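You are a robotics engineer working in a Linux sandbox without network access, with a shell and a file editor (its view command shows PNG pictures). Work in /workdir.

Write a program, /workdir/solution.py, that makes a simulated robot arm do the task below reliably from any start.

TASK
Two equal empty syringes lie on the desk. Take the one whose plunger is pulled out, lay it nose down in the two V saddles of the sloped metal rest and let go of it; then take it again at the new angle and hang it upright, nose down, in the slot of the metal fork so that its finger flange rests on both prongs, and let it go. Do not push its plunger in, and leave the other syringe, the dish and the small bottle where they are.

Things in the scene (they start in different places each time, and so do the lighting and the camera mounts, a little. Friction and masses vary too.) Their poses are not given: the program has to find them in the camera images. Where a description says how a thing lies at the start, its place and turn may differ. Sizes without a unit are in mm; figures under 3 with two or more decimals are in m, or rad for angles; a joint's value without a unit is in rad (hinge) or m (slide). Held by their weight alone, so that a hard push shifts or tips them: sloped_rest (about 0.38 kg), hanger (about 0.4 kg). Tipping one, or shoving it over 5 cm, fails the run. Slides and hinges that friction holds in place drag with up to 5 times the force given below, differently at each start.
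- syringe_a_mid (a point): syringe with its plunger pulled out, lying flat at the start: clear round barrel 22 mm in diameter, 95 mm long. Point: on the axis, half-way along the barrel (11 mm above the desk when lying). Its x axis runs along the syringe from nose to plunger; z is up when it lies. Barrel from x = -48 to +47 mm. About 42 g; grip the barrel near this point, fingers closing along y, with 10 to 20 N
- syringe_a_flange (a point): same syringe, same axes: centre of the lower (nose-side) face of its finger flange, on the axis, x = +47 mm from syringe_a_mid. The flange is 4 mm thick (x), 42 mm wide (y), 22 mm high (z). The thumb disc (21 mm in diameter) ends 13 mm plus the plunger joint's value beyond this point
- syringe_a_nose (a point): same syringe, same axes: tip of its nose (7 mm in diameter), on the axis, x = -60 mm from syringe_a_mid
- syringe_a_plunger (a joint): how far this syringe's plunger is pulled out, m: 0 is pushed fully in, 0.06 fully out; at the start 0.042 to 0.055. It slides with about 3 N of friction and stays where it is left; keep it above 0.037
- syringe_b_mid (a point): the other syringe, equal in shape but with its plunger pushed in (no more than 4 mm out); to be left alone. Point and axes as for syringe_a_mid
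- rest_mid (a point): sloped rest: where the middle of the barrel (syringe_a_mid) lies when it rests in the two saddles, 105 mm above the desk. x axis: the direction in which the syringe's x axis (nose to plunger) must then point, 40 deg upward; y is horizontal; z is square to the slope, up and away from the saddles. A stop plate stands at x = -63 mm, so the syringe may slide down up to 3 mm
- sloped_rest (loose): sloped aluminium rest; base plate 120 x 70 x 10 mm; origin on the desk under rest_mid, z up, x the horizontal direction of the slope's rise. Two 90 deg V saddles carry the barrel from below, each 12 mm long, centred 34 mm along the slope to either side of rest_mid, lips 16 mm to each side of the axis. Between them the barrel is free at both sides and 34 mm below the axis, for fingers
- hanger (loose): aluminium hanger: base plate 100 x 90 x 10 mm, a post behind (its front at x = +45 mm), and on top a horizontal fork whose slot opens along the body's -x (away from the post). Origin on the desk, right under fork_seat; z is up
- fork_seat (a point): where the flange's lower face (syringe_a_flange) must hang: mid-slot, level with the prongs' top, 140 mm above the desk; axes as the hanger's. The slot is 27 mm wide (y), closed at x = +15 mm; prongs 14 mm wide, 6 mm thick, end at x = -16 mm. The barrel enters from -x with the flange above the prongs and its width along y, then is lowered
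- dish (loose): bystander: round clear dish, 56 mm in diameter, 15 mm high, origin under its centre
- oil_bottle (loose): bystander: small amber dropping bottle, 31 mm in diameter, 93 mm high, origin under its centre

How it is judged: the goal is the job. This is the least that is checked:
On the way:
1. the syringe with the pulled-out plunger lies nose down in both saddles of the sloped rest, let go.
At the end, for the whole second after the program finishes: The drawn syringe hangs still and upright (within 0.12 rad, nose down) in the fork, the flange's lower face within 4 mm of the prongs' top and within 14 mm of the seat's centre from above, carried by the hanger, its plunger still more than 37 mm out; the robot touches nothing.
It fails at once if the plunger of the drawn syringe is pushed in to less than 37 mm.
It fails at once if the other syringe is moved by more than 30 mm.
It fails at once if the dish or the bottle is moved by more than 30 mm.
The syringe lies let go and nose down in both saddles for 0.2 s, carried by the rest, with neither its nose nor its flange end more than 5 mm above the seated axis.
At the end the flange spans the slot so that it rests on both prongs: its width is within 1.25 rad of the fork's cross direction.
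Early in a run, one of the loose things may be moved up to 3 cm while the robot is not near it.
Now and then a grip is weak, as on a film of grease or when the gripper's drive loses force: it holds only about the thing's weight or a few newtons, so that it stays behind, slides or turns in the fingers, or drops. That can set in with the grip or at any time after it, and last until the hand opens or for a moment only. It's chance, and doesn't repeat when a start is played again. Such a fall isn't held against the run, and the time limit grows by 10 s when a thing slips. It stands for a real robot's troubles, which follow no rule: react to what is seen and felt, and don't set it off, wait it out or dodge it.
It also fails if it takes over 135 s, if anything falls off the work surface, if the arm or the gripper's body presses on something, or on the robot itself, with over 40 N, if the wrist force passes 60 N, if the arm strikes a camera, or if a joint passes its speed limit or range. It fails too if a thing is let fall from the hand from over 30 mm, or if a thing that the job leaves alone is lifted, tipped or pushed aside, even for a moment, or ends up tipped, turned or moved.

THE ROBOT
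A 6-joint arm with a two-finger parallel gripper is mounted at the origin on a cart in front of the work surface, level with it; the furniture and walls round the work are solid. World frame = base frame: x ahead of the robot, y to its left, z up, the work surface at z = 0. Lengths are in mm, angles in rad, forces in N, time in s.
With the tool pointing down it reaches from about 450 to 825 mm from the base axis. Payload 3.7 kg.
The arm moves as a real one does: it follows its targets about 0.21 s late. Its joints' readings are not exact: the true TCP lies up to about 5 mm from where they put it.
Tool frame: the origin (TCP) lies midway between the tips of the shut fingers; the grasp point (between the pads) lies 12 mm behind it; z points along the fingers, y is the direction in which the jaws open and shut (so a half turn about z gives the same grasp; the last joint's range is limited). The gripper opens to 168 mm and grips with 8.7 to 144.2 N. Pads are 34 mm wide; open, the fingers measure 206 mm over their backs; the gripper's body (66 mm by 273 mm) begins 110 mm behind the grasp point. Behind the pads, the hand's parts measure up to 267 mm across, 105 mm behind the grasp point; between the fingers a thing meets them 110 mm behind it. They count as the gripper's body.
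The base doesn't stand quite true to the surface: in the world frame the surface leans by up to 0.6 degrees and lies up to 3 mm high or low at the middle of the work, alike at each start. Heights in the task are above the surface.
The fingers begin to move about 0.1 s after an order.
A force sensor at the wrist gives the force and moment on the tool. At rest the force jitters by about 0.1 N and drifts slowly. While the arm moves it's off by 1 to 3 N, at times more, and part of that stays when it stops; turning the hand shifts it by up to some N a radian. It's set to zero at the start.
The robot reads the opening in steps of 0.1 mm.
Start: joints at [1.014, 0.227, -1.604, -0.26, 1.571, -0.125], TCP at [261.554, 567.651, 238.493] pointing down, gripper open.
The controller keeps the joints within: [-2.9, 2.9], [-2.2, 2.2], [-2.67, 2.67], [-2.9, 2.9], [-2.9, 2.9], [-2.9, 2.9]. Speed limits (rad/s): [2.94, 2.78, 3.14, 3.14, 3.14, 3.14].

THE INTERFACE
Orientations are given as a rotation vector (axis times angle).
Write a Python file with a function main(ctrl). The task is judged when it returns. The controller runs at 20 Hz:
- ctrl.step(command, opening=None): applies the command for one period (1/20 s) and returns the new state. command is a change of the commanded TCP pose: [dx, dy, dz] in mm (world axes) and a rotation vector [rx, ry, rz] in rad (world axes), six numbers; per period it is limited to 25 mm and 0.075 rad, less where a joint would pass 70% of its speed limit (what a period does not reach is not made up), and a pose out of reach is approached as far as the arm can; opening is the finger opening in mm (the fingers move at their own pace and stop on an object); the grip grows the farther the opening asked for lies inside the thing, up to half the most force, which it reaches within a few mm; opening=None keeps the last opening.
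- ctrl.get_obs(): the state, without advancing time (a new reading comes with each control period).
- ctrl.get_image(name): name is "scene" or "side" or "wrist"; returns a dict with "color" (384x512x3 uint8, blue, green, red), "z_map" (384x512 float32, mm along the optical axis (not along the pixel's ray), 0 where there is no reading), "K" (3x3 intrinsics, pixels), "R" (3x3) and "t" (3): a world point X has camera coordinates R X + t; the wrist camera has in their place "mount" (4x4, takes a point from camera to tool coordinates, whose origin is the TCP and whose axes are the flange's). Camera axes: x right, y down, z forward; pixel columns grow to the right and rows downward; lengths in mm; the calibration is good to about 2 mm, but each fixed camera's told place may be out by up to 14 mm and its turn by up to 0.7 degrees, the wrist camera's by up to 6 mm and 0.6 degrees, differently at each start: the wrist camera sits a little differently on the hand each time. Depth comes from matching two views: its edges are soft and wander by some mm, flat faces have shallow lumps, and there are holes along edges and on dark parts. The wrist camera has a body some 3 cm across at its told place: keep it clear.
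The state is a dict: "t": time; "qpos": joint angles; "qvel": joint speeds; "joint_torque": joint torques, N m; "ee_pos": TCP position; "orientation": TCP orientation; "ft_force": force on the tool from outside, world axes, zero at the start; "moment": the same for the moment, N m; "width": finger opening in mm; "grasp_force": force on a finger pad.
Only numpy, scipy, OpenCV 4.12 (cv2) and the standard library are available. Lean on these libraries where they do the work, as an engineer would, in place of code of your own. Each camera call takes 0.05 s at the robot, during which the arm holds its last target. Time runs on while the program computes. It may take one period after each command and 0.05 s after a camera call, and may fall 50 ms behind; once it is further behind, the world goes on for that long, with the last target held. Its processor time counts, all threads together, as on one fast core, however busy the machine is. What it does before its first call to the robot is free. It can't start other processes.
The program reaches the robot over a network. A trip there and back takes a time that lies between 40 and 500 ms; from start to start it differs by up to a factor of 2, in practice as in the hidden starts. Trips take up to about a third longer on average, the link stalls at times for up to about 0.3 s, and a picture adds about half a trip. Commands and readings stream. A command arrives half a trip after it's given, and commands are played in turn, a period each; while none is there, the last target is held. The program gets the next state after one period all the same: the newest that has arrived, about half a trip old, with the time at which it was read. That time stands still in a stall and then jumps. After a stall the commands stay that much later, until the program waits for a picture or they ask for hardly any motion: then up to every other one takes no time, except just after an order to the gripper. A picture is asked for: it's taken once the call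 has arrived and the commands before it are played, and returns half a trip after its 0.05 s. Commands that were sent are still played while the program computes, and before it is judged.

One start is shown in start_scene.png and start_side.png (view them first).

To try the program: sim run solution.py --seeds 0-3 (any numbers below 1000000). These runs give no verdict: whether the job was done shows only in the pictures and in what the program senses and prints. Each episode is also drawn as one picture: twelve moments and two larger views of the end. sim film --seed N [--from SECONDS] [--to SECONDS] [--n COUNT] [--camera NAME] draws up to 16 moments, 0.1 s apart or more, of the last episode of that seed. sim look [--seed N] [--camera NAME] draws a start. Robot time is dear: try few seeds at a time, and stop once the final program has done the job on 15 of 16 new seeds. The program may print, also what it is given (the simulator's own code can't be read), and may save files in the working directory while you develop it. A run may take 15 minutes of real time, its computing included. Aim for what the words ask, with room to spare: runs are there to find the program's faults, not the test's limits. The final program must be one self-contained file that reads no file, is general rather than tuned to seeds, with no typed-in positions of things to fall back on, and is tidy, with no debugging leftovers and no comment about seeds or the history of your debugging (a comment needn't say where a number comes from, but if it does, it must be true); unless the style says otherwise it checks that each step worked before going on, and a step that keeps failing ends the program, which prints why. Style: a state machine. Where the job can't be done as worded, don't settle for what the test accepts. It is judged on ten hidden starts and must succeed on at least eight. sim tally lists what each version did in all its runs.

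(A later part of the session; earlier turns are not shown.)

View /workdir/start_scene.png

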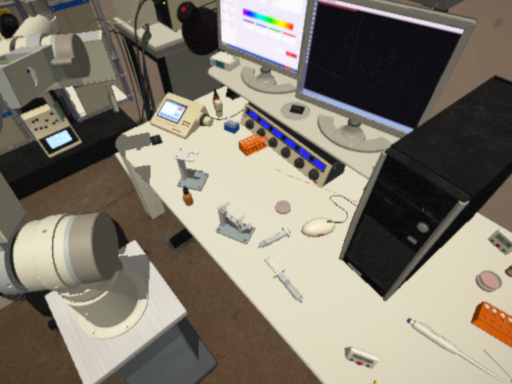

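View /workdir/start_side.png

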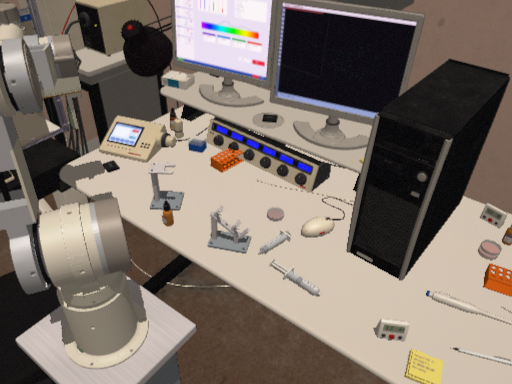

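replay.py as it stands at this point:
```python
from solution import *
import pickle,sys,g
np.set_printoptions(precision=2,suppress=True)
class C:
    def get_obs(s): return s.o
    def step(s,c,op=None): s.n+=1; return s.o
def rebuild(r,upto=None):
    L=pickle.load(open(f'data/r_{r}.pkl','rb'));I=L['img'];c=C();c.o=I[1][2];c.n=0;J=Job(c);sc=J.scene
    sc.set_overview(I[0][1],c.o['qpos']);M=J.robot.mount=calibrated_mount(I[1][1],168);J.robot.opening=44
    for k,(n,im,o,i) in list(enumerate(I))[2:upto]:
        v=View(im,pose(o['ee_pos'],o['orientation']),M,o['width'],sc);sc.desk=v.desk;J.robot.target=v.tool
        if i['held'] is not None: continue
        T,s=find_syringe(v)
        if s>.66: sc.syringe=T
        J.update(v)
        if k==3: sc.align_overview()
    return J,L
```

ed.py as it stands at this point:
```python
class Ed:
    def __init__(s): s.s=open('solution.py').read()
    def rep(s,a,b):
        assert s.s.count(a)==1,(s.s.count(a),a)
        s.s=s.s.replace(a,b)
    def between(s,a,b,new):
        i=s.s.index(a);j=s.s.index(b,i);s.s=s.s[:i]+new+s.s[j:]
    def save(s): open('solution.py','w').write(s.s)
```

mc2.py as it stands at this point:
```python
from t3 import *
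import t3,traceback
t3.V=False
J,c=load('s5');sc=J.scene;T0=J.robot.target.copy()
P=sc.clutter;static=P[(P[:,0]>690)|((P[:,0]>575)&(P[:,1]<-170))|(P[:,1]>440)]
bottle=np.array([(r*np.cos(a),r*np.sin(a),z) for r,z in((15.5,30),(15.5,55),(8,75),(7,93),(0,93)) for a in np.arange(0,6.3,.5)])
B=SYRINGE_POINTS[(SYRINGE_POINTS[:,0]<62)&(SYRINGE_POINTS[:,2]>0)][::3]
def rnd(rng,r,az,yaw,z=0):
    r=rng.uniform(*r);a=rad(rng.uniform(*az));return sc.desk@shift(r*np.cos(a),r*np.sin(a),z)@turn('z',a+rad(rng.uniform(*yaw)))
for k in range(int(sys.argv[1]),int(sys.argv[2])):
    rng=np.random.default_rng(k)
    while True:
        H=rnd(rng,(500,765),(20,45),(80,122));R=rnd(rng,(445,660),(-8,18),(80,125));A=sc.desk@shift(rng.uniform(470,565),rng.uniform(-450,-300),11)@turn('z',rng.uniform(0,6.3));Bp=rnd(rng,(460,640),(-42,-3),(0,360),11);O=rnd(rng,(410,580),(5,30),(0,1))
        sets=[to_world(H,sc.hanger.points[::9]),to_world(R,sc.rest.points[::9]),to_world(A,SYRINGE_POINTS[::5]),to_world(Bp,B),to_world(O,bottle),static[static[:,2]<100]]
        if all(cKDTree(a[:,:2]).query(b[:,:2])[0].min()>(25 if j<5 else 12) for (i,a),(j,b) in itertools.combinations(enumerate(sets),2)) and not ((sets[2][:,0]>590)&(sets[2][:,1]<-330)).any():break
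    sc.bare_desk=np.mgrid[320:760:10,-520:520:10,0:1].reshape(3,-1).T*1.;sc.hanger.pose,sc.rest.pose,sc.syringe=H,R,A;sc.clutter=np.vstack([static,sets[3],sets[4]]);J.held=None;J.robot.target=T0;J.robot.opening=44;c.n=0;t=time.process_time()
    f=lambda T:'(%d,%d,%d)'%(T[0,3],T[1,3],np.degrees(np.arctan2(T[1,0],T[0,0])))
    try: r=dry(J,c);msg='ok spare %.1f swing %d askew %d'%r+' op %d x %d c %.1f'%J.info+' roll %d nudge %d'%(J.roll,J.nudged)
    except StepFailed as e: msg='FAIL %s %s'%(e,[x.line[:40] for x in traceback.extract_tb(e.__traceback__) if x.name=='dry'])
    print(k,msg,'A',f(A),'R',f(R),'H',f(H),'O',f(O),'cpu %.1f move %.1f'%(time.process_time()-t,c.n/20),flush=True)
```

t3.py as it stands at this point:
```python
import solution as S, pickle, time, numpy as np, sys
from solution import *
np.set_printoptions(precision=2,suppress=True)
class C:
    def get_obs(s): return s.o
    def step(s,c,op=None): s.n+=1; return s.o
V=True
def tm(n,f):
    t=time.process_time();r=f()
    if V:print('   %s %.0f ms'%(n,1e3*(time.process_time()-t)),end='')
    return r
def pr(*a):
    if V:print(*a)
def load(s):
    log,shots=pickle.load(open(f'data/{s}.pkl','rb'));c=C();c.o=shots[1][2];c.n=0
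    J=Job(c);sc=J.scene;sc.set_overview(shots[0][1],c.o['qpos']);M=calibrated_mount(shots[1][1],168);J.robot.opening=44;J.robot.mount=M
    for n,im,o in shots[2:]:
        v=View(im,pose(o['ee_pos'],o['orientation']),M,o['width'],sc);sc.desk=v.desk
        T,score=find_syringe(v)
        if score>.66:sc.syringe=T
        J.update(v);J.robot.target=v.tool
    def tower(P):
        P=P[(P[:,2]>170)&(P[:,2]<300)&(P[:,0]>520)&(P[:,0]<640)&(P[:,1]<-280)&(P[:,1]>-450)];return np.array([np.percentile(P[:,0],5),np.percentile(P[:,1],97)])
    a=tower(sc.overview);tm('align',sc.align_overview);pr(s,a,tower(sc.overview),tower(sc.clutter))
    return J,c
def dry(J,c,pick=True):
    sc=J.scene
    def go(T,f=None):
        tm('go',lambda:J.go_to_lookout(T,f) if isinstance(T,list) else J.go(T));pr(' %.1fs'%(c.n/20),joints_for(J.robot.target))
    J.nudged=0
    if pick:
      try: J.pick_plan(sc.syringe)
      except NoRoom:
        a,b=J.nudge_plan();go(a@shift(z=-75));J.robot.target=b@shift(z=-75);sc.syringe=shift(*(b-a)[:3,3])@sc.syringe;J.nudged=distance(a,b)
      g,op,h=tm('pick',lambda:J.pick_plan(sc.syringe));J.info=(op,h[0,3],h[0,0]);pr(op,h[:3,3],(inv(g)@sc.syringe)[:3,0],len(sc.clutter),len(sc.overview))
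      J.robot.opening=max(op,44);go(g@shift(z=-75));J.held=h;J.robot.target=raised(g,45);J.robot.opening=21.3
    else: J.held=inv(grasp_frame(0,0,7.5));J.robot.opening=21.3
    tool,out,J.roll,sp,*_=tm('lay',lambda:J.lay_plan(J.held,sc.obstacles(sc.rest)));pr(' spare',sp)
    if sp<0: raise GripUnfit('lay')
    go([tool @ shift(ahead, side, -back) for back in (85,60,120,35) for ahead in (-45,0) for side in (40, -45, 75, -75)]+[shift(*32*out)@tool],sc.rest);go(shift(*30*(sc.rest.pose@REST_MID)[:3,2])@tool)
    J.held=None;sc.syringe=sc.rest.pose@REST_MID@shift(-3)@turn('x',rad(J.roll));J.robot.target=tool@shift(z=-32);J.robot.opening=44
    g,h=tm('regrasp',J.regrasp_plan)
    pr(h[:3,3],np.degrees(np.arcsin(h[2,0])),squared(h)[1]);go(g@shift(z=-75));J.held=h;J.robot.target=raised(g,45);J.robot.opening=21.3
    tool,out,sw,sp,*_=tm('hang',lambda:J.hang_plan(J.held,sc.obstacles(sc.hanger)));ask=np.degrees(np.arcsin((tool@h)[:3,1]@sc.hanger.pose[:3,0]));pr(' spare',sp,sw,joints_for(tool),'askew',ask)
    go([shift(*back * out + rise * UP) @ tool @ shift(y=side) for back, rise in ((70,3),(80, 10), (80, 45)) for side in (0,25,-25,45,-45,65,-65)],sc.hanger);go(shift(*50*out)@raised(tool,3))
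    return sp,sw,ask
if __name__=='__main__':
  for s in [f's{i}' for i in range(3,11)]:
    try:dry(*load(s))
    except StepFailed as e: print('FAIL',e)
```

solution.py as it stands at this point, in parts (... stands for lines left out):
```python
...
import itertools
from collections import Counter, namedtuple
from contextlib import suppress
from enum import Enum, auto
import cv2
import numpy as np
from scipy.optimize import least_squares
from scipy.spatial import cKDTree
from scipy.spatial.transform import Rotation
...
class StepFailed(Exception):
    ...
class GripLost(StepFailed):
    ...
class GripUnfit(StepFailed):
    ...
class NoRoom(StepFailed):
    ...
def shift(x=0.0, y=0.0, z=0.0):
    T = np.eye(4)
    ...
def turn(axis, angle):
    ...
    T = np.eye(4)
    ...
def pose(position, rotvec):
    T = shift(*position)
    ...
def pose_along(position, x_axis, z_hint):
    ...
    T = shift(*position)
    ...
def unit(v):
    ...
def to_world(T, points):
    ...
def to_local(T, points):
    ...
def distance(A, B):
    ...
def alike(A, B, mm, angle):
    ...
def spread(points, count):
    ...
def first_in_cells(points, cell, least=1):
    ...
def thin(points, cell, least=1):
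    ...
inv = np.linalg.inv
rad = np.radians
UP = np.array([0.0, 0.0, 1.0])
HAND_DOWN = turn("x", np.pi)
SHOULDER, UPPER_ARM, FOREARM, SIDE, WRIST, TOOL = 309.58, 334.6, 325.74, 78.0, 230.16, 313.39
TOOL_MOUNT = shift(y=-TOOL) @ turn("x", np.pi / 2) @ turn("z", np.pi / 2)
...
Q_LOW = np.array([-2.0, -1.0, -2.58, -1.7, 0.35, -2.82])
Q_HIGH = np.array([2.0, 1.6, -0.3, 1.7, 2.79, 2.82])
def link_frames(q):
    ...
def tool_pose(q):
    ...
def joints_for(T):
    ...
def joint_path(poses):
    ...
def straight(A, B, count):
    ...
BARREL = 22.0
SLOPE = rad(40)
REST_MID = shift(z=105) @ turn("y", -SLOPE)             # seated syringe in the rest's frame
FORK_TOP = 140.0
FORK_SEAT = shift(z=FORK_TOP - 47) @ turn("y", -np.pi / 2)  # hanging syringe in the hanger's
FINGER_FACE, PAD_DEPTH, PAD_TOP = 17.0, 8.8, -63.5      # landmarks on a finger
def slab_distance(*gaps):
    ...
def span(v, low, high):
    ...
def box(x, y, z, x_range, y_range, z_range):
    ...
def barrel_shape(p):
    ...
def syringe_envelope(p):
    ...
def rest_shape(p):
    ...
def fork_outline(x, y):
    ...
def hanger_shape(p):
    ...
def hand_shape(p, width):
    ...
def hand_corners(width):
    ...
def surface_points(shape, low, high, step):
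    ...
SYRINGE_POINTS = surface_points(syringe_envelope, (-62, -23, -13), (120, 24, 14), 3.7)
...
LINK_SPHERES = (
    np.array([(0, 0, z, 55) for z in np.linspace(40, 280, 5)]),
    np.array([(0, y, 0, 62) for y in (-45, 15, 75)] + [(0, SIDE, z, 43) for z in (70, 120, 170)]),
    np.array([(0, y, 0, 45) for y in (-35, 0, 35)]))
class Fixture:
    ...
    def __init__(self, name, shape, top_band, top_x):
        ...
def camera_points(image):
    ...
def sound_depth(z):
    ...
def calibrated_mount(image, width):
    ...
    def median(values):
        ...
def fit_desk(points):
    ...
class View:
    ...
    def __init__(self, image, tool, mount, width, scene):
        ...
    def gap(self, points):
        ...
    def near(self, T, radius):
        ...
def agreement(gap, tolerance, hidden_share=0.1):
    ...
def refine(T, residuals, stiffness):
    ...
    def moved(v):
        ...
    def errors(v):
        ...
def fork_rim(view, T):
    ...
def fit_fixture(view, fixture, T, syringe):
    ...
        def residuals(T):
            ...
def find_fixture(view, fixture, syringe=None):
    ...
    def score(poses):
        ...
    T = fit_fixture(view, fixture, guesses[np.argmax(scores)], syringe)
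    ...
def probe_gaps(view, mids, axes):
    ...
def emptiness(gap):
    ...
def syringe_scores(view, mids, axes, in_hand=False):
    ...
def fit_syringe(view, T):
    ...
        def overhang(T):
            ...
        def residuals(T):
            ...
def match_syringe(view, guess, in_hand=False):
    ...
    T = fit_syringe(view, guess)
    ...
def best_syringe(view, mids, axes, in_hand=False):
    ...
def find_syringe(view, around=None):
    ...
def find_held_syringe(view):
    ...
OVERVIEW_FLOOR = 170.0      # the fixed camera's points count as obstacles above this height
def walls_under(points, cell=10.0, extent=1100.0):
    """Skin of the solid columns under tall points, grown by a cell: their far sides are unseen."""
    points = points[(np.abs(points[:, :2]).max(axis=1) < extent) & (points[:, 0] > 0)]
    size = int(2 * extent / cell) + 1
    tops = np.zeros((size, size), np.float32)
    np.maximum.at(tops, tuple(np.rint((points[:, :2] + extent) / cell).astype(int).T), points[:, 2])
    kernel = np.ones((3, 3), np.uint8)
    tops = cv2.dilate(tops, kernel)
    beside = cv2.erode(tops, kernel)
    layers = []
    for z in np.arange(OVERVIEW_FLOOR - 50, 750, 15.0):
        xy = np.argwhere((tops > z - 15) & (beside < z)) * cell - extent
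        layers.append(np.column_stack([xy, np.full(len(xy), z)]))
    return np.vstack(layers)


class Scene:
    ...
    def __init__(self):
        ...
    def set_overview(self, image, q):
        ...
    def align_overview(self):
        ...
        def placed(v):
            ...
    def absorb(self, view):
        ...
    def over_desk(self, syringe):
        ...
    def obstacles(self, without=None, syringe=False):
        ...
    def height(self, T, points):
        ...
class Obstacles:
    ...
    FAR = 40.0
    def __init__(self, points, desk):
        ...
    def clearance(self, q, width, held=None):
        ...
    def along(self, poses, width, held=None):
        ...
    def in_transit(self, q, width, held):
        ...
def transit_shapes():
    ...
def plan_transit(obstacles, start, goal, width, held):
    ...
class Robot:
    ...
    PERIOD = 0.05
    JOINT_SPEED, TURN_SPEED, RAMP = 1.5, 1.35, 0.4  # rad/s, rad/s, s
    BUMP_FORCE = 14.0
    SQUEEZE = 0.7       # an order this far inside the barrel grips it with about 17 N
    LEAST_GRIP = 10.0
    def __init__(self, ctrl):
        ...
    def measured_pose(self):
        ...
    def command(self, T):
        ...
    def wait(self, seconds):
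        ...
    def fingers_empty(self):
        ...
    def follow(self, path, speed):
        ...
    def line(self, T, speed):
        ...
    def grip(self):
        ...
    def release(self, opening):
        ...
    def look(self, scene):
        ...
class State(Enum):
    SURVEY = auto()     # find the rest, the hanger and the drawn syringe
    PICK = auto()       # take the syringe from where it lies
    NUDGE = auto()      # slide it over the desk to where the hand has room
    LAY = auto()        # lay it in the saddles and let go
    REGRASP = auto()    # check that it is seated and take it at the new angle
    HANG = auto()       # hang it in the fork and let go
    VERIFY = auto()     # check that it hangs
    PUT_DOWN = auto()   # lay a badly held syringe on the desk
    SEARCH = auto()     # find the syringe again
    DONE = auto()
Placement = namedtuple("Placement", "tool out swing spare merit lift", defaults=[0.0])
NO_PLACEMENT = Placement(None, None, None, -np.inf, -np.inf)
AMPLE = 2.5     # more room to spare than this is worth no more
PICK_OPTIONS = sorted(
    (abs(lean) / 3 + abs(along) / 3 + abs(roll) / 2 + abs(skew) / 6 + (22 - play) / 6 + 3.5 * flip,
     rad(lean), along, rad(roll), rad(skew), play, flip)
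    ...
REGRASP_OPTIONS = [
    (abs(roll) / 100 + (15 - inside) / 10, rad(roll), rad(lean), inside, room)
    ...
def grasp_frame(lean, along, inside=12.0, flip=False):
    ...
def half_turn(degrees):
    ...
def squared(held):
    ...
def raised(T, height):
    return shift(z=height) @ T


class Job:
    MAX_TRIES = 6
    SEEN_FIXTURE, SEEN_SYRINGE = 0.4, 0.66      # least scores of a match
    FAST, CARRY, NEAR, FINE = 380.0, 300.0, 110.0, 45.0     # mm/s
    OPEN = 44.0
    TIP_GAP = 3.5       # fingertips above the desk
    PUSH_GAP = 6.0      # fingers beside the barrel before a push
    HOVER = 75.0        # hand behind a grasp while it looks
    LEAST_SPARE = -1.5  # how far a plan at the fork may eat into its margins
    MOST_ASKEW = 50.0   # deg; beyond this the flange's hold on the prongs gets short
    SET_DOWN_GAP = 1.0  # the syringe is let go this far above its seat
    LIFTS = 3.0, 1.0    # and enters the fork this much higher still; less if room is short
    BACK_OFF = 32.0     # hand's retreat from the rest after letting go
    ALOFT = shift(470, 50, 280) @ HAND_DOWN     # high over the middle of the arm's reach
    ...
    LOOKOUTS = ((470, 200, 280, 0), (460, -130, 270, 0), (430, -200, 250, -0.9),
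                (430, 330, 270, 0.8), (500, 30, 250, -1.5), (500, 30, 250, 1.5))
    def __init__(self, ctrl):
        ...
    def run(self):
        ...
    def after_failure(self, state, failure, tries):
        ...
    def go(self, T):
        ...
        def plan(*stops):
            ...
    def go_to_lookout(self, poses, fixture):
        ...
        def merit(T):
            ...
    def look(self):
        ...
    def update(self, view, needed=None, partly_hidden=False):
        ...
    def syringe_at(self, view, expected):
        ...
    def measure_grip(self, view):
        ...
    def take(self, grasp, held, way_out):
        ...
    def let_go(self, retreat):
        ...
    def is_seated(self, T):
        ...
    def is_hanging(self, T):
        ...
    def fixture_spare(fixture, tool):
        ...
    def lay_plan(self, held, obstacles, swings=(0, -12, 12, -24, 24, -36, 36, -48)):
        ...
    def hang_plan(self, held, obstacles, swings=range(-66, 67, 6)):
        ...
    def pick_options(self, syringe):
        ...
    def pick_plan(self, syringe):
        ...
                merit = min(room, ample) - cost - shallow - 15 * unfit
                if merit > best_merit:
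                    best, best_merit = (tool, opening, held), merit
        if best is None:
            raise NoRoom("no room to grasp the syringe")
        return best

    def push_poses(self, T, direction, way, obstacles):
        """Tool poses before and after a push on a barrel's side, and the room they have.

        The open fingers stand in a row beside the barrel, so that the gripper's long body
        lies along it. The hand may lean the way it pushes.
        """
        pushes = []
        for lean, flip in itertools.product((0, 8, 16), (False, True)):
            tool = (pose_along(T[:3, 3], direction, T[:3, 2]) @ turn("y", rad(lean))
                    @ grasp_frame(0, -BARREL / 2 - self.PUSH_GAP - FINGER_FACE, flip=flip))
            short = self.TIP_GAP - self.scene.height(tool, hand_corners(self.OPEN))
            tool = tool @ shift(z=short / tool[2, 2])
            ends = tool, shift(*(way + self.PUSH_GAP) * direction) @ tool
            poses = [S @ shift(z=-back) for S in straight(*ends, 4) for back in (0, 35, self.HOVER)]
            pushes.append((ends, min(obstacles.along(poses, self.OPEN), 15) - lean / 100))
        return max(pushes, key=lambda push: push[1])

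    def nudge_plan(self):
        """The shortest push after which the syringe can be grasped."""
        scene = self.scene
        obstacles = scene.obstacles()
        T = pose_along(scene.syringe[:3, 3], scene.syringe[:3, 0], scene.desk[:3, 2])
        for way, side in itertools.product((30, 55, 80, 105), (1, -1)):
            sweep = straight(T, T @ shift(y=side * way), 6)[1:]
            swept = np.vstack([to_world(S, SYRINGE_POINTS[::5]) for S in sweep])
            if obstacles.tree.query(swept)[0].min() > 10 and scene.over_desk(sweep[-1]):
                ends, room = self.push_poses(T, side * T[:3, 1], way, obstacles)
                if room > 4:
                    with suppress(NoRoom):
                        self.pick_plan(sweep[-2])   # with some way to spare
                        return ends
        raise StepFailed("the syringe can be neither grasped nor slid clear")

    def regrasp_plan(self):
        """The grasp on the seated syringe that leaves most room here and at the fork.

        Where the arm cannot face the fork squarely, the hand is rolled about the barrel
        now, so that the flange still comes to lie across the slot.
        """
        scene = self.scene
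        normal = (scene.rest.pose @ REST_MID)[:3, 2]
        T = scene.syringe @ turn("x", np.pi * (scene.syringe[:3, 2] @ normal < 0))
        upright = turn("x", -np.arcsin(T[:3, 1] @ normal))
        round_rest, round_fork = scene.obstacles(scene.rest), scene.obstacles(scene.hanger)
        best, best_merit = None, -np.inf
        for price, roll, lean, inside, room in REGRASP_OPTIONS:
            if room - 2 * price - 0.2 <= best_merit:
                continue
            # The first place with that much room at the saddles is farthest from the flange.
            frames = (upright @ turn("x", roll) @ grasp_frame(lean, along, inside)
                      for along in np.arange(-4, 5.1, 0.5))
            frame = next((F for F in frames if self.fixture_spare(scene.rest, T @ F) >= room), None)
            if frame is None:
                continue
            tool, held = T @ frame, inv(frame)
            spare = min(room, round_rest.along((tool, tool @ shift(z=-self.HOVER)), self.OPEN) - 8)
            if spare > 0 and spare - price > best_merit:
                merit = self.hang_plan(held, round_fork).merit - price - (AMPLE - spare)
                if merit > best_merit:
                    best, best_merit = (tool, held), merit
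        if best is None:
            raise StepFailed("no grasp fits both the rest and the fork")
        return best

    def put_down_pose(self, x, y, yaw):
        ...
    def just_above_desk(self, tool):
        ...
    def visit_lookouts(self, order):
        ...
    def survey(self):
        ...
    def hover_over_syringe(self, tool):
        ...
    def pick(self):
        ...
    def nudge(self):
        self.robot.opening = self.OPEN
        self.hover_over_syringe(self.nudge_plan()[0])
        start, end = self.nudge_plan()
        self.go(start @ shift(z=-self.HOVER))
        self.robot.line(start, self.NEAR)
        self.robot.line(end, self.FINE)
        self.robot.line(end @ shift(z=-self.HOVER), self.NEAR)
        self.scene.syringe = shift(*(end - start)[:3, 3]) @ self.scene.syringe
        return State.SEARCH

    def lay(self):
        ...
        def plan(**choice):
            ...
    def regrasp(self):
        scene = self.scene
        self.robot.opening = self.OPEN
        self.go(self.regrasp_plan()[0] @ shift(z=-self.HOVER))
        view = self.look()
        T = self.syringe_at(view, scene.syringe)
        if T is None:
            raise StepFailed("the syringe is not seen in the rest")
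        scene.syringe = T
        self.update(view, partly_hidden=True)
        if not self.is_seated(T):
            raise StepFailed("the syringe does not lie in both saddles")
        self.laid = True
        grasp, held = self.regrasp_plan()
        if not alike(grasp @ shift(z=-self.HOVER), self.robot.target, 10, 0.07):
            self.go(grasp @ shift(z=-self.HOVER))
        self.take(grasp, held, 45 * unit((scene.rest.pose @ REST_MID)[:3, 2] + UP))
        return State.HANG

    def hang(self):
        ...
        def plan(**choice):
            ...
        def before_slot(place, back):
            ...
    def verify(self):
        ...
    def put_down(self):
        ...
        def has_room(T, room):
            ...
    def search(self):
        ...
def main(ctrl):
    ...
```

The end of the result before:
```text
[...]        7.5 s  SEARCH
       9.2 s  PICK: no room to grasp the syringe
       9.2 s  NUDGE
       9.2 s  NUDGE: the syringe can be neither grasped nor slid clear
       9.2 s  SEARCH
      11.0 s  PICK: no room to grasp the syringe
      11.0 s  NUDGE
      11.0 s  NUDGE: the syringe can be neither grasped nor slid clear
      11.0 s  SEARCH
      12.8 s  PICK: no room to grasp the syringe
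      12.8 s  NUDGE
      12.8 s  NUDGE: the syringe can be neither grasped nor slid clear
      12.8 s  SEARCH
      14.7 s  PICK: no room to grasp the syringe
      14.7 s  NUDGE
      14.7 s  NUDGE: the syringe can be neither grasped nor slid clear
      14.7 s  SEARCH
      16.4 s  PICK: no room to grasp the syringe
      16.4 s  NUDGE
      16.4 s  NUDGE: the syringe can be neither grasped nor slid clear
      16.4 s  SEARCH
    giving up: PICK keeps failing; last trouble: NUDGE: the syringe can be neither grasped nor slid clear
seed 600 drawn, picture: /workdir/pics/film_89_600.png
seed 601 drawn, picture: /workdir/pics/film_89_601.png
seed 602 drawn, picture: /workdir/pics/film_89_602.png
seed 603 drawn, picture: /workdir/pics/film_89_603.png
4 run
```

```bash
cd /workdir && cat solution.py hooks.py > dev.py; sim run dev.py --seeds 603 2>&1 | tail -5
```

View /workdir/pics/film_89_603.png

```text
    giving up: PICK keeps failing; last trouble: NUDGE: the syringe can be neither grasped nor slid clear
    data/r_c51e.pkl
    max force {'survey': 4.1, 'search': 0.4} max grip 0.0
seed 603 drawn, picture: /workdir/pics/film_90_603.png
1 run
```

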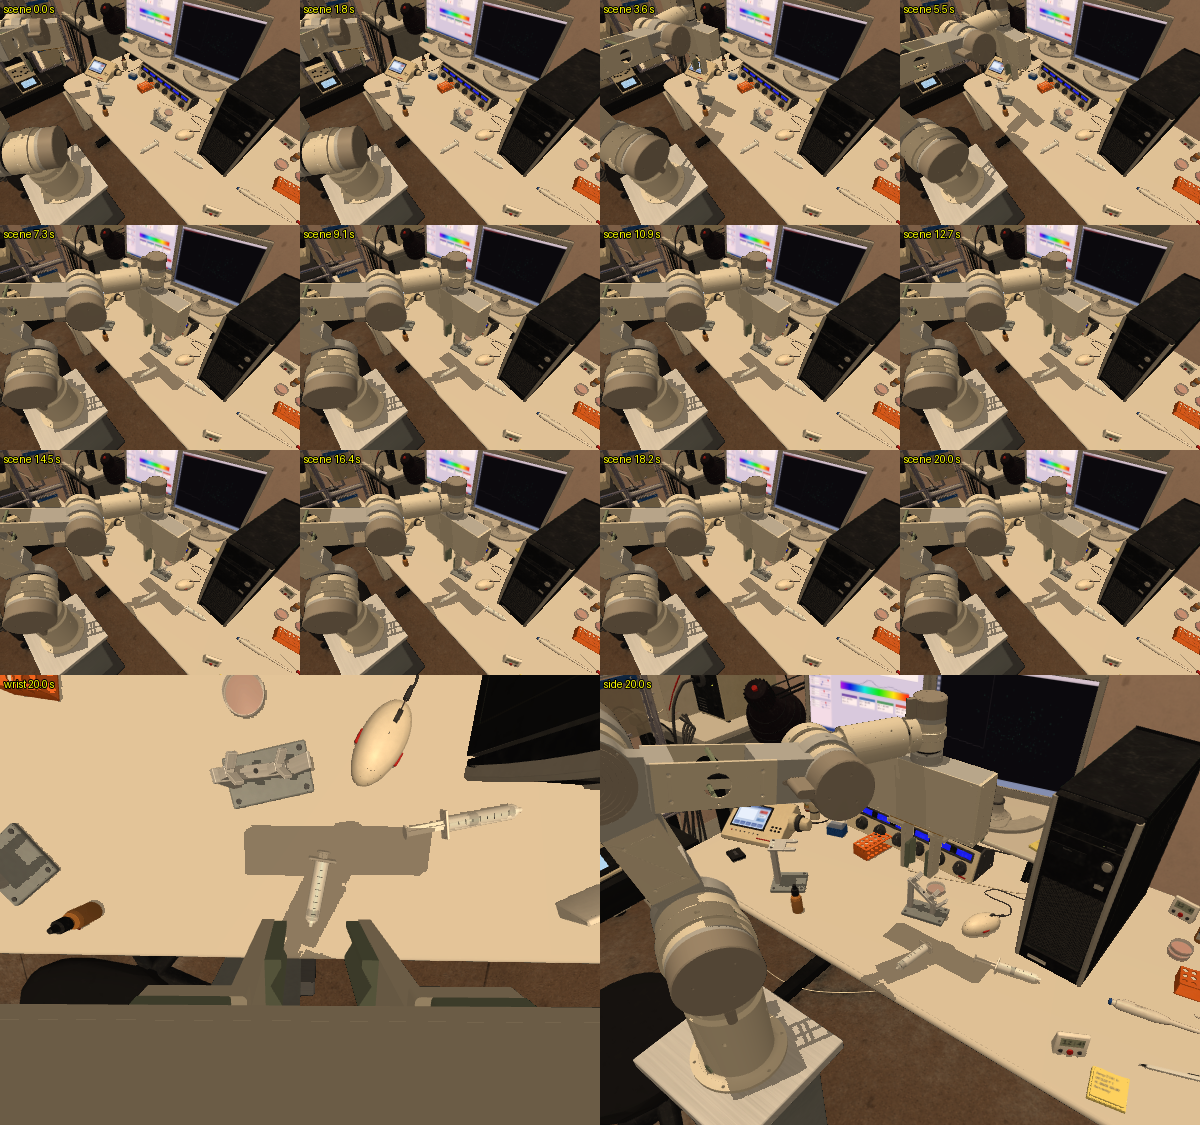

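```bash
cd /workdir && export OPENBLAS_NUM_THREADS=1; cat > t29.py <<'E'
from replay import *
import cv2
ims=[]
for r,ks in (('c51e',[3]),('fabc',[3,4])):
  J,L=rebuild(r,ks[-1]+1);sc=J.scene;print(r,sc.syringe[:3,[0,3]].T)
  top=np.full((600,600,3),255,np.uint8);side=top.copy()
  def dr(P,c,s=0):
    P=P[(P[:,0]>480)&(P[:,0]<680)&(P[:,1]<-280)&(P[:,1]>-480)]
    for x,y,z in P:
        cv2.circle(top,(int(3*(-280-y)),int(3*(680-x))),s,c,-1)
        if y<-350:cv2.circle(side,(int(3*(x-480)),int(590-1.2*z)),s,c,-1)
  for k in ks:
    n,im,o,i=L['img'][k];v=View(im,pose(o['ee_pos'],o['orientation']),J.robot.mount,o['width'],sc);P=v.points
    dr(P[P[:,2]<9][::2],(200,200,200));dr(P[P[:,2]>=9],(0,150,0))
  dr(sc.walls,(0,0,255),1);dr(sc.overview,(255,0,0),1);dr(sc.clutter,(0,0,0),1)
  ims.append(np.hstack([top,side]))
cv2.imwrite('m.png',np.vstack(ims))
E
python3 t29.py
```

View /workdir/m.png

```text
c51e [[  -0.19    0.98   -0.01]
 [ 545.64 -379.18   15.56]]
fabc [[  -0.1     0.99    0.  ]
 [ 531.36 -419.85   13.61]]
```

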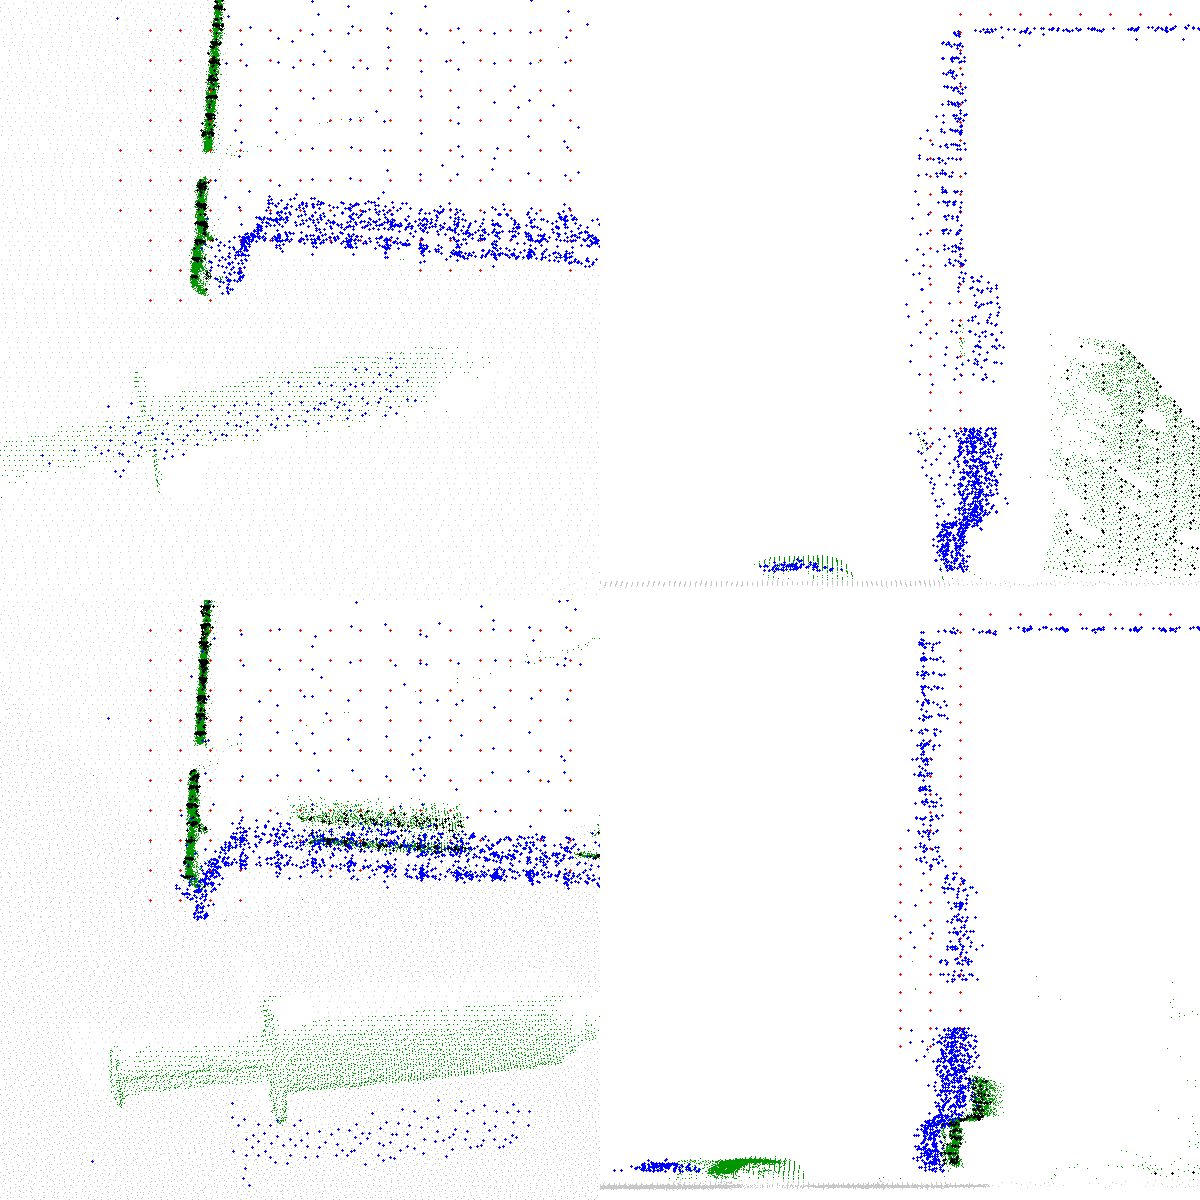

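```bash
cd /workdir && export OPENBLAS_NUM_THREADS=1; cp solution.py sol_6a4c.py; cat > e.py <<'E'
from ed import Ed
e=Ed()
e.between("    def push_poses(self","    def regrasp_plan(self):",'''    def push_poses(self, T, direction, way, obstacles):
        """Tool poses before and after a push on the lying syringe, and the room they have.

        The open fingers stand in a row along the barrel, beside it or before its nose, so
        that the gripper's long body lies along it too. The hand may lean to one side.
        """
        start = -direction * (self.PUSH_GAP + np.array([60 + self.OPEN / 2 + 18,
                                                        BARREL / 2 + FINGER_FACE, 0]))
        pushes = []
        for lean, yaw in itertools.product((0, 8, -8, 16, -16), (90, -90)):
            if lean * direction[1] > 0:
                continue    # the fingers' leading edge would be raised above the barrel's axis
            tool = T @ turn("x", rad(lean)) @ shift(*start) @ turn("z", rad(yaw)) @ HAND_DOWN
            short = self.TIP_GAP - self.scene.height(tool, hand_corners(self.OPEN))
            tool = tool @ shift(z=short / tool[2, 2])
            ends = tool, shift(*(way + self.PUSH_GAP) * T[:3, :3] @ direction) @ tool
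            poses = [S @ shift(z=-back) for S in straight(*ends, 4) for back in (0, 35, self.HOVER)]
            pushes.append((ends, min(obstacles.along(poses, self.OPEN), 15) - abs(lean) / 100))
        return max(pushes, key=lambda push: push[1])

    def nudge_plan(self):
        """The shortest push, sideways or on the nose, after which the syringe can be grasped."""
        scene = self.scene
        obstacles = scene.obstacles()
        T = pose_along(scene.syringe[:3, 3], scene.syringe[:3, 0], scene.desk[:3, 2])
        directions = np.array([(0, 1, 0), (0, -1, 0), (1, 0, 0)])
        for way, direction in itertools.product((30, 55, 80, 105, 130), directions):
            # The syringe may veer, so it needs more room the farther it has slid.
            sweep = [(T @ shift(*slid * direction), 6 + slid / 7) for slid in np.linspace(10, way, 6)]
            if scene.over_desk(sweep[-1][0]) and all(
                    obstacles.tree.query(to_world(S, SYRINGE_POINTS[::5]))[0].min() > room
                    for S, room in sweep):
                ends, room = self.push_poses(T, direction, way, obstacles)
                if room > 4:
                    with suppress(NoRoom):
                        self.pick_plan(T @ shift(*(way - 15) * direction))  # with some way to spare
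                        return ends
        raise StepFailed("the syringe can be neither grasped nor slid clear")

''')
e.rep("np.arange(OVERVIEW_FLOOR - 50, 750, 15.0)","np.arange(15, 750, 15.0)")
e.rep("# fingers beside the barrel before a push","# between fingers and syringe before a push")
e.save()
E
python3 e.py; awk 'length>105{print FILENAME": "FNR": "length}' solution.py; cat > t30.py <<'E'
from replay import *
import time
for r,k in (('c51e',4),('2c13',4),('fabc',5)):
  J,L=rebuild(r,k);sc=J.scene
  t=time.process_time()
  try:a,b=J.nudge_plan()
  except StepFailed as e:print(r,e);continue
  print(r,a[:3,2:].T,b[:3,3],joints_for(a),sc.obstacles().along([a,b],44),time.process_time()-t)
  g,op,h=J.pick_plan(shift(*(b-a)[:3,3])@sc.syringe);print(op,h[:3,3])
E
python3 t30.py;  for i in 0 1 2 3; do python3 mc2.py $((i*30)) $((i*30+30)) > mc$i.txt & done; wait; cat mc?.txt | grep  'FAIL' | grep -v "FAIL lay" | cut -c1-190;  cat mc?.txt | grep -c 'nudge [1-9]'; cat mc?.txt | grep -c 'FAIL lay'
```

```text
c51e the syringe can be neither grasped nor slid clear
2c13 [[   0.28    0.03   -0.96]
 [ 567.79 -416.99   11.89]] [ 482.2  -425.39   11.78] [-0.84  0.78 -1.79 -1.17  1.8   2.22] 8.547174579613499 3.070606537
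44.0 [ 0.    0.   -3.95]
fabc [[   0.28    0.03   -0.96]
 [ 567.3  -416.22   11.31]] [ 481.74 -424.86   10.72] [-0.85  0.78 -1.8  -1.17  1.8   2.21] 8.991318829704387 3.488700100999999
44.0 [ 0.    0.   -3.93]
3 FAIL the syringe can be neither grasped nor slid clear ['a,b=J.nudge_plan();go(a@shift(z=-75));J.'] A (554,-389,97) R (649,-50,80) H (388,346,158) O (458,180,22) cpu 0.7 move 0.0
5 FAIL the syringe can be neither grasped nor slid clear ['a,b=J.nudge_plan();go(a@shift(z=-75));J.'] A (530,-393,-71) R (580,-52,105) H (580,356,120) O (437,184,23) cpu 0.7 move 0.0
6 FAIL the syringe can be neither grasped nor slid clear ['a,b=J.nudge_plan();go(a@shift(z=-75));J.'] A (533,-400,-114) R (500,159,126) H (564,307,124) O (358,202,30) cpu 0.8 move 0.0
7 FAIL the syringe can be neither grasped nor slid clear ['a,b=J.nudge_plan();go(a@shift(z=-75));J.'] A (505,-449,-60) R (478,84,99) H (566,278,106) O (445,219,26) cpu 1.3 move 0.0
19 FAIL the syringe can be neither grasped nor slid clear ['a,b=J.nudge_plan();go(a@shift(z=-75));J.'] A (544,-369,112) R (457,0,112) H (446,418,134) O (449,166,21) cpu 0.8 move 0.0
23 FAIL the syringe can be neither grasped nor slid clear ['a,b=J.nudge_plan();go(a@shift(z=-75));J.'] A (542,-397,105) R (640,-61,90) H (409,294,141) O (403,121,17) cpu 0.8 move 0.0
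26 FAIL the syringe can be neither grasped nor slid clear ['a,b=J.nudge_plan();go(a@shift(z=-75));J.'] A (537,-421,-136) R (571,96,129) H (539,309,112) O (381,176,25) cpu 0.8 move 0.0
38 FAIL the syringe can be neither grasped nor slid clear ['a,b=J.nudge_plan();go(a@shift(z=-75));J.'] A (557,-324,-139) R (598,56,99) H (635,328,111) O (426,88,11) cpu 0.7 move 0.0
39 FAIL the syringe can be neither grasped nor slid clear ['a,b=J.nudge_plan();go(a@shift(z=-75));J.'] A (562,-380,-85) R (614,-78,97) H (577,320,119) O (500,62,7) cpu 0.7 move 0.0
53 FAIL the syringe can be neither grasped nor slid clear ['a,b=J.nudge_plan();go(a@shift(z=-75));J.'] A (505,-404,46) R (630,31,87) H (445,314,132) O (390,193,27) cpu 0.7 move 0.0
60 FAIL the syringe can be neither grasped nor slid clear ['a,b=J.nudge_plan();go(a@shift(z=-75));J.'] A (501,-432,58) R (613,-43,114) H (596,273,116) O (492,283,30) cpu 2.2 move 0.0
65 FAIL the syringe can be neither grasped nor slid clear ['a,b=J.nudge_plan();go(a@shift(z=-75));J.'] A (496,-443,52) R (473,140,123) H (430,278,128) O (544,170,17) cpu 0.6 move 0.0
75 FAIL the syringe can be neither grasped nor slid clear ['a,b=J.nudge_plan();go(a@shift(z=-75));J.'] A (562,-326,-144) R (600,129,112) H (657,298,111) O (467,140,17) cpu 0.8 move 0.0
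76 FAIL the syringe can be neither grasped nor slid clear ['a,b=J.nudge_plan();go(a@shift(z=-75));J.'] A (548,-348,-120) R (475,49,120) H (469,366,133) O (519,186,20) cpu 0.7 move 0.0
86 FAIL the syringe can be neither grasped nor slid clear ['a,b=J.nudge_plan();go(a@shift(z=-75));J.'] A (504,-425,54) R (552,60,108) H (462,453,150) O (536,211,22) cpu 1.4 move 0.0
87 FAIL the syringe can be neither grasped nor slid clear ['a,b=J.nudge_plan();go(a@shift(z=-75));J.'] A (533,-403,-113) R (595,-32,100) H (444,374,152) O (389,129,18) cpu 0.7 move 0.0
97 FAIL the syringe can be neither grasped nor slid clear ['a,b=J.nudge_plan();go(a@shift(z=-75));J.'] A (555,-399,98) R (497,9,81) H (518,275,143) O (494,127,15) cpu 0.8 move 0.0
100 FAIL the syringe can be neither grasped nor slid clear ['a,b=J.nudge_plan();go(a@shift(z=-75));J.'] A (542,-351,-84) R (619,145,134) H (449,353,118) O (496,284,30) cpu 2.8 move 0.0
102 FAIL the syringe can be neither grasped nor slid clear ['a,b=J.nudge_plan();go(a@shift(z=-75));J.'] A (515,-378,-71) R (603,-40,91) H (513,248,107) O (437,99,13) cpu 1.4 move 0.0
108 FAIL the syringe can be neither grasped nor slid clear ['a,b=J.nudge_plan();go(a@shift(z=-75));J.'] A (510,-435,-62) R (640,-54,116) H (603,258,142) O (468,65,8) cpu 0.6 move 0.0
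110 FAIL the syringe can be neither grasped nor slid clear ['a,b=J.nudge_plan();go(a@shift(z=-75));J.'] A (526,-448,-81) R (565,-16,82) H (595,371,116) O (431,57,8) cpu 1.9 move 0.0
112 FAIL the syringe can be neither grasped nor slid clear ['a,b=J.nudge_plan();go(a@shift(z=-75));J.'] A (548,-410,112) R (446,-46,96) H (400,349,154) O (521,241,25) cpu 0.8 move 0.0
113 FAIL the syringe can be neither grasped nor slid clear ['a,b=J.nudge_plan();go(a@shift(z=-75));J.'] A (553,-435,-106) R (509,39,86) H (532,368,123) O (482,167,19) cpu 0.8 move 0.0
118 FAIL the syringe can be neither grasped nor slid clear ['a,b=J.nudge_plan();go(a@shift(z=-75));J.'] A (536,-389,-122) R (578,10,121) H (443,348,146) O (452,148,18) cpu 0.7 move 0.0
15
6
```

```bash
cd /workdir && export OPENBLAS_NUM_THREADS=1; cat > t31.py <<'E'
from replay import *
def diag(J):
  sc=J.scene;ob=sc.obstacles();T=pose_along(sc.syringe[:3,3],sc.syringe[:3,0],UP)
  for d in np.array([(0,1,0),(0,-1,0),(1,0,0)]):
    if (T[:3,:3]@d)[0]>.7:continue
    row=[]
    for w in (30,55,80,105,130):
        sw=min(ob.tree.query(to_world(T@shift(*s*d),SYRINGE_POINTS[::5]))[0].min()-6-s/7 for s in np.linspace(10,w,6))
        try:J.pick_plan(T@shift(*(w-15)*d));p='Y'
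        except NoRoom:p='n'
        row.append('%3.0f %3.0f %s %d|'%(sw,J.push_poses(T,d,w,ob)[1],p,sc.over_desk(T@shift(*w*d))))
    print('  ',d,*row)
J,L=rebuild('c51e',4);diag(J)
for k in (3,5,6,7,19,23,26,53,65,100,102):
    sys.argv=['',str(k),str(k+1)];exec(open('mc2.py').read().replace("print(k,msg,","print(k,'B',f(Bp),"));diag(J)
E
python3 t31.py | cut -c1-120
```

```text
   [0 1 0]  25 -15 n 1|  25 -15 n 1|  25 -15 Y 1|  25 -15 Y 1|  25 -15 Y 1|
   [1 0 0]  17  -5 n 1|  15  -5 Y 1|  11  -5 Y 1| -15  -5 Y 1| -23  -5 Y 1|
3 B (507,-148,41) A (554,-389,97) R (649,-50,80) H (388,346,158) O (458,180,22) cpu 0.6 move 0.0
   [0 1 0]  24 -12 n 1|  24 -12 n 1|  24 -12 Y 1|  24 -12 Y 1|  24 -12 Y 1|
   [1 0 0]  18   1 n 1|  14   1 n 1|  11   2 Y 1|  -8   2 Y 1| -23   2 Y 1|
5 B (441,-222,-99) A (530,-393,-71) R (580,-52,105) H (580,356,120) O (437,184,23) cpu 0.7 move 0.0
   [ 0 -1  0]  15  -8 n 1|  15  -8 Y 1|  15  -8 Y 1|  15  -8 Y 1|  15  -8 Y 1|
   [1 0 0]  -3  15 n 1|  -9  15 n 1| -14  14 n 1| -17  14 n 1| -18  14 n 0|
6 B (369,-309,-93) A (533,-400,-114) R (500,159,126) H (564,307,124) O (358,202,30) cpu 0.8 move 0.0
   [ 0 -1  0]  25  -6 Y 1|  25  -6 Y 1|  25  -6 Y 1|  12  -6 Y 1| -14  -6 Y 1|
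   [1 0 0]  20  -4 Y 1|  20  -4 Y 1|  20  -4 Y 1|  20  -4 Y 0|  20  -4 Y 0|
7 B (415,-255,-74) A (505,-449,-60) R (478,84,99) H (566,278,106) O (445,219,26) cpu 1.3 move 0.0
   [ 0 -1  0]  26   2 n 1|  26   2 Y 1|  26   2 Y 1|  26   2 Y 0|  26   2 Y 0|
   [1 0 0]  13   6 n 1|   2   6 n 0|  -2   6 n 0|  -2   6 n 0|  -1   6 n 0|
19 B (621,-63,151) A (544,-369,112) R (457,0,112) H (446,418,134) O (449,166,21) cpu 0.8 move 0.0
   [0 1 0]  25 -16 Y 1|  25 -16 Y 1|  25 -16 Y 1|  25 -16 Y 1|  25 -16 Y 1|
   [1 0 0]  20 -15 Y 1|  20 -15 Y 1|  20 -15 Y 1|  20 -15 Y 1|  20 -15 Y 1|
23 B (370,-324,149) A (542,-397,105) R (640,-61,90) H (409,294,141) O (403,121,17) cpu 0.7 move 0.0
   [0 1 0]  35 -14 n 1|  19 -14 n 1|  -9 -14 Y 1| -20 -14 Y 1| -24 -14 Y 1|
   [1 0 0]  27  -2 n 1|  27  -2 n 1|  27  -2 Y 1|  27  -2 Y 1|  27  -2 Y 1|
26 B (467,-279,7) A (537,-421,-136) R (571,96,129) H (539,309,112) O (381,176,25) cpu 0.7 move 0.0
   [0 1 0]  -8 -23 n 1| -11 -23 n 1| -14 -23 n 1| -18 -23 n 1| -22 -23 n 0|
   [ 0 -1  0]  13 -32 Y 1|  13 -32 Y 1|   4 -32 Y 1| -10 -32 Y 1| -21 -32 Y 1|
   [1 0 0]  15 -18 Y 1|  15 -18 Y 1|  15 -18 Y 1|  15 -18 Y 1|  15 -18 Y 0|
53 B (505,-282,-135) A (505,-404,46) R (630,31,87) H (445,314,132) O (390,193,27) cpu 0.7 move 0.0
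   [0 1 0]   5 -13 Y 1| -12 -13 Y 1| -16 -13 Y 1| -20 -13 Y 1| -20 -13 Y 1|
   [1 0 0]  -3  15 n 1| -11  15 n 1| -13  15 n 1| -13  15 n 1| -18  11 n 1|
65 B (401,-228,-20) A (496,-443,52) R (473,140,123) H (430,278,128) O (544,170,17) cpu 0.7 move 0.0
   [0 1 0]  15  -8 Y 1|  15  -8 Y 1|  15  -8 Y 1|  13  -8 Y 1| -14  -8 Y 1|
   [1 0 0]  -8  15 n 1| -12  15 n 1| -16  15 n 1| -17  12 n 1| -22  12 n 1|
100 B (611,-93,88) A (542,-351,-84) R (619,145,134) H (449,353,118) O (496,284,30) cpu 2.8 move 0.0
   [ 0 -1  0]  34   3 n 1|  34   3 Y 1|  34   3 Y 1|  34   3 Y 1|  34   3 Y 1|
   [1 0 0]  14  15 n 1|   6  15 n 1|   2  15 n 1| -10  15 n 1| -15  15 n 1|
102 B (460,-146,170) A (515,-378,-71) R (603,-40,91) H (513,248,107) O (437,99,13) cpu 1.5 move 0.0
   [ 0 -1  0]  32   2 Y 1|  32   2 Y 1|  32   2 Y 1|  32   2 Y 1|  32   2 Y 1|
   [1 0 0]   6  15 n 1|  -2  15 n 1|  -6  15 n 1| -15  15 n 1| -16  15 n 0|
```

```bash
cd /workdir && export OPENBLAS_NUM_THREADS=1; cat > e.py <<'E'
from ed import Ed
e=Ed()
e.between("    def push_poses(self","    def regrasp_plan(self):",'''    def push_starts(self, T, obstacles):
        """For each side of a lying syringe where the shut fingers fit, the best start of a push.

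        Yields the tool pose, the push's direction, and the syringe's pose once the fingers
        lie flat against it. The gripper's long body runs about along the barrel.
        """
        half = self.SHUT / 2 + 18
        for side in (1, -1, 0):     # 0 is the nose
            starts = []
            for skew, lean, yaw in itertools.product(
                    rad((0, 15, -15, 30, -30)), rad((0, 8, -8, 16, -16, 24, -24)), rad((90, -90))):
                if side * lean > 0 or (not side and max(abs(skew), abs(lean)) > rad(20)):
                    continue    # the fingers would pass over the syringe or glance off it
                if side:        # abreast of its centre of friction
                    frame = T @ shift(18) @ turn("z", skew)
                    gap = self.PUSH_GAP + half * np.tan(abs(skew))
                    offset = shift(y=-side * (BARREL / 2 + gap + FINGER_FACE))
                    push = side * frame[:3, 1], frame @ shift(-18, -side * gap)
                else:
                    frame = T @ shift(-60 - self.PUSH_GAP) @ turn("z", skew)
                    offset, push = shift(-half), (T[:3, 0], T @ shift(-self.PUSH_GAP))
                tool = frame @ turn("x", lean) @ offset @ turn("z", yaw) @ HAND_DOWN
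                short = self.TIP_GAP - self.scene.height(tool, hand_corners(self.SHUT))
                tool = tool @ shift(z=short / tool[2, 2])
                room = obstacles.along([tool @ shift(z=-up) for up in (0, 35, self.HOVER)], self.SHUT)
                if room > 4:
                    starts.append((min(room, 12) - 10 * abs(skew) - abs(lean), (tool, *push)))
            if starts:
                yield max(starts, key=lambda start: start[0])[1]

    def nudge_plan(self):
        """Tool poses before and after the shortest push that makes room for a grasp."""
        scene = self.scene
        obstacles = scene.obstacles()
        T = pose_along(scene.syringe[:3, 3], scene.syringe[:3, 0], scene.desk[:3, 2])
        starts = list(self.push_starts(T, obstacles))
        for way, (tool, direction, touched) in itertools.product((40, 65, 90, 115, 140), starts):
            moves = {slid: shift(*slid * direction) for slid in np.linspace(20, way, 6)}
            hand = [M @ tool @ shift(z=-up) for M in moves.values() for up in (0, self.HOVER)]
            # The syringe may veer, so it needs more room the farther it has slid.
            clear = all(obstacles.tree.query(to_world(M @ touched, SYRINGE_POINTS[::5]))[0].min()
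                        > 5 + slid / 7 for slid, M in moves.items())
            if clear and scene.over_desk(moves[way] @ touched) and obstacles.along(hand, self.SHUT) > 4:
                with suppress(NoRoom):
                    self.pick_plan(shift(*(way - 15) * direction) @ touched)    # with way to spare
                    return tool, moves[way] @ tool
        raise StepFailed("the syringe can be neither grasped nor slid clear")

''')
e.rep("    OPEN = 44.0\n","    OPEN, SHUT = 44.0, 4.0\n")
e.rep('''        self.robot.opening = self.OPEN
        self.hover_over_syringe(self.nudge_plan()[0])''','''        self.robot.opening = self.SHUT
        self.hover_over_syringe(self.nudge_plan()[0])''')
e.save()
s=open('t3.py').read()
s=s.replace("a,b=J.nudge_plan();","J.robot.opening=4;a,b=J.nudge_plan();J.robot.opening=4;").replace("sc.syringe=shift(*(b-a)[:3,3])@sc.syringe;J.nudged","sc.syringe=J.last;J.nudged")
s=s.replace("V=True\n","V=True\n_pp=Job.pick_plan\ndef pp(s,T):\n    s.last=T;return _pp(s,T)\nJob.pick_plan=pp\n")
open('t3.py','w').write(s)
E
python3 e.py; awk 'length>105{print FILENAME": "FNR": "length}' solution.py; sed -i 's/along(\[a,b\],44)/along([a,b],4)/' t30.py; python3 t30.py;  for i in 0 1 2 3; do python3 mc2.py $((i*30)) $((i*30+30)) > mc$i.txt & done; wait; cat mc?.txt | grep  'FAIL' | grep -v "FAIL lay" | cut -c1-190;  cat mc?.txt | grep -c 'nudge [1-9]'; cat mc?.txt | grep -c 'FAIL lay';cat mc?.txt | grep -o 'cpu [0-9.]*' | sort -k2 -n | tail -3
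```

```text
c51e [[   0.27    0.05   -0.96]
 [ 563.01 -463.43   13.9 ]] [ 550.38 -399.67   13.4 ] [-0.9   0.81 -1.67 -1.05  1.82  2.06] 8.048999274219216 1.701222607
44.0 [-4.96 -0.   -4.63]
2c13 [[   0.41    0.04   -0.91]
 [ 567.34 -398.94   13.98]] [ 477.77 -407.74   13.87] [-0.88  0.8  -1.92 -1.4   1.91  2.21] 8.404029545588108 3.2040823290000002
44.0 [ 0.   -0.   -7.42]
fabc [[   0.41    0.04   -0.91]
 [ 566.82 -398.18   13.39]] [ 477.28 -407.23   12.78] [-0.88  0.81 -1.92 -1.4   1.92  2.2 ] 8.349186238844345 3.6639473650000003
44.0 [ 0.    0.   -7.41]
38 FAIL the syringe can be neither grasped nor slid clear ['J.robot.opening=4;a,b=J.nudge_plan();J.r'] A (557,-324,-139) R (598,56,99) H (635,328,111) O (426,88,11) cpu 0.7 move 0.0
39 FAIL the syringe can be neither grasped nor slid clear ['J.robot.opening=4;a,b=J.nudge_plan();J.r'] A (562,-380,-85) R (614,-78,97) H (577,320,119) O (500,62,7) cpu 0.8 move 0.0
53 FAIL the syringe can be neither grasped nor slid clear ['J.robot.opening=4;a,b=J.nudge_plan();J.r'] A (505,-404,46) R (630,31,87) H (445,314,132) O (390,193,27) cpu 1.4 move 0.0
60 FAIL the syringe can be neither grasped nor slid clear ['J.robot.opening=4;a,b=J.nudge_plan();J.r'] A (501,-432,58) R (613,-43,114) H (596,273,116) O (492,283,30) cpu 2.2 move 0.0
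65 FAIL the syringe can be neither grasped nor slid clear ['J.robot.opening=4;a,b=J.nudge_plan();J.r'] A (496,-443,52) R (473,140,123) H (430,278,128) O (544,170,17) cpu 0.8 move 0.0
75 FAIL the syringe can be neither grasped nor slid clear ['J.robot.opening=4;a,b=J.nudge_plan();J.r'] A (562,-326,-144) R (600,129,112) H (657,298,111) O (467,140,17) cpu 0.8 move 0.0
76 FAIL the syringe can be neither grasped nor slid clear ['J.robot.opening=4;a,b=J.nudge_plan();J.r'] A (548,-348,-120) R (475,49,120) H (469,366,133) O (519,186,20) cpu 0.8 move 0.0
86 FAIL the syringe can be neither grasped nor slid clear ['J.robot.opening=4;a,b=J.nudge_plan();J.r'] A (504,-425,54) R (552,60,108) H (462,453,150) O (536,211,22) cpu 0.8 move 0.0
100 FAIL the syringe can be neither grasped nor slid clear ['J.robot.opening=4;a,b=J.nudge_plan();J.r'] A (542,-351,-84) R (619,145,134) H (449,353,118) O (496,284,30) cpu 1.4 move 0.0
110 FAIL the syringe can be neither grasped nor slid clear ['J.robot.opening=4;a,b=J.nudge_plan();J.r'] A (526,-448,-81) R (565,-16,82) H (595,371,116) O (431,57,8) cpu 1.9 move 0.0
112 FAIL the syringe can be neither grasped nor slid clear ['J.robot.opening=4;a,b=J.nudge_plan();J.r'] A (548,-410,112) R (446,-46,96) H (400,349,154) O (521,241,25) cpu 0.8 move 0.0
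113 FAIL the syringe can be neither grasped nor slid clear ['J.robot.opening=4;a,b=J.nudge_plan();J.r'] A (553,-435,-106) R (509,39,86) H (532,368,123) O (482,167,19) cpu 0.8 move 0.0
118 FAIL the syringe can be neither grasped nor slid clear ['J.robot.opening=4;a,b=J.nudge_plan();J.r'] A (536,-389,-122) R (578,10,121) H (443,348,146) O (452,148,18) cpu 1.3 move 0.0
15
17
cpu 6.0
cpu 6.1
cpu 7.1
```

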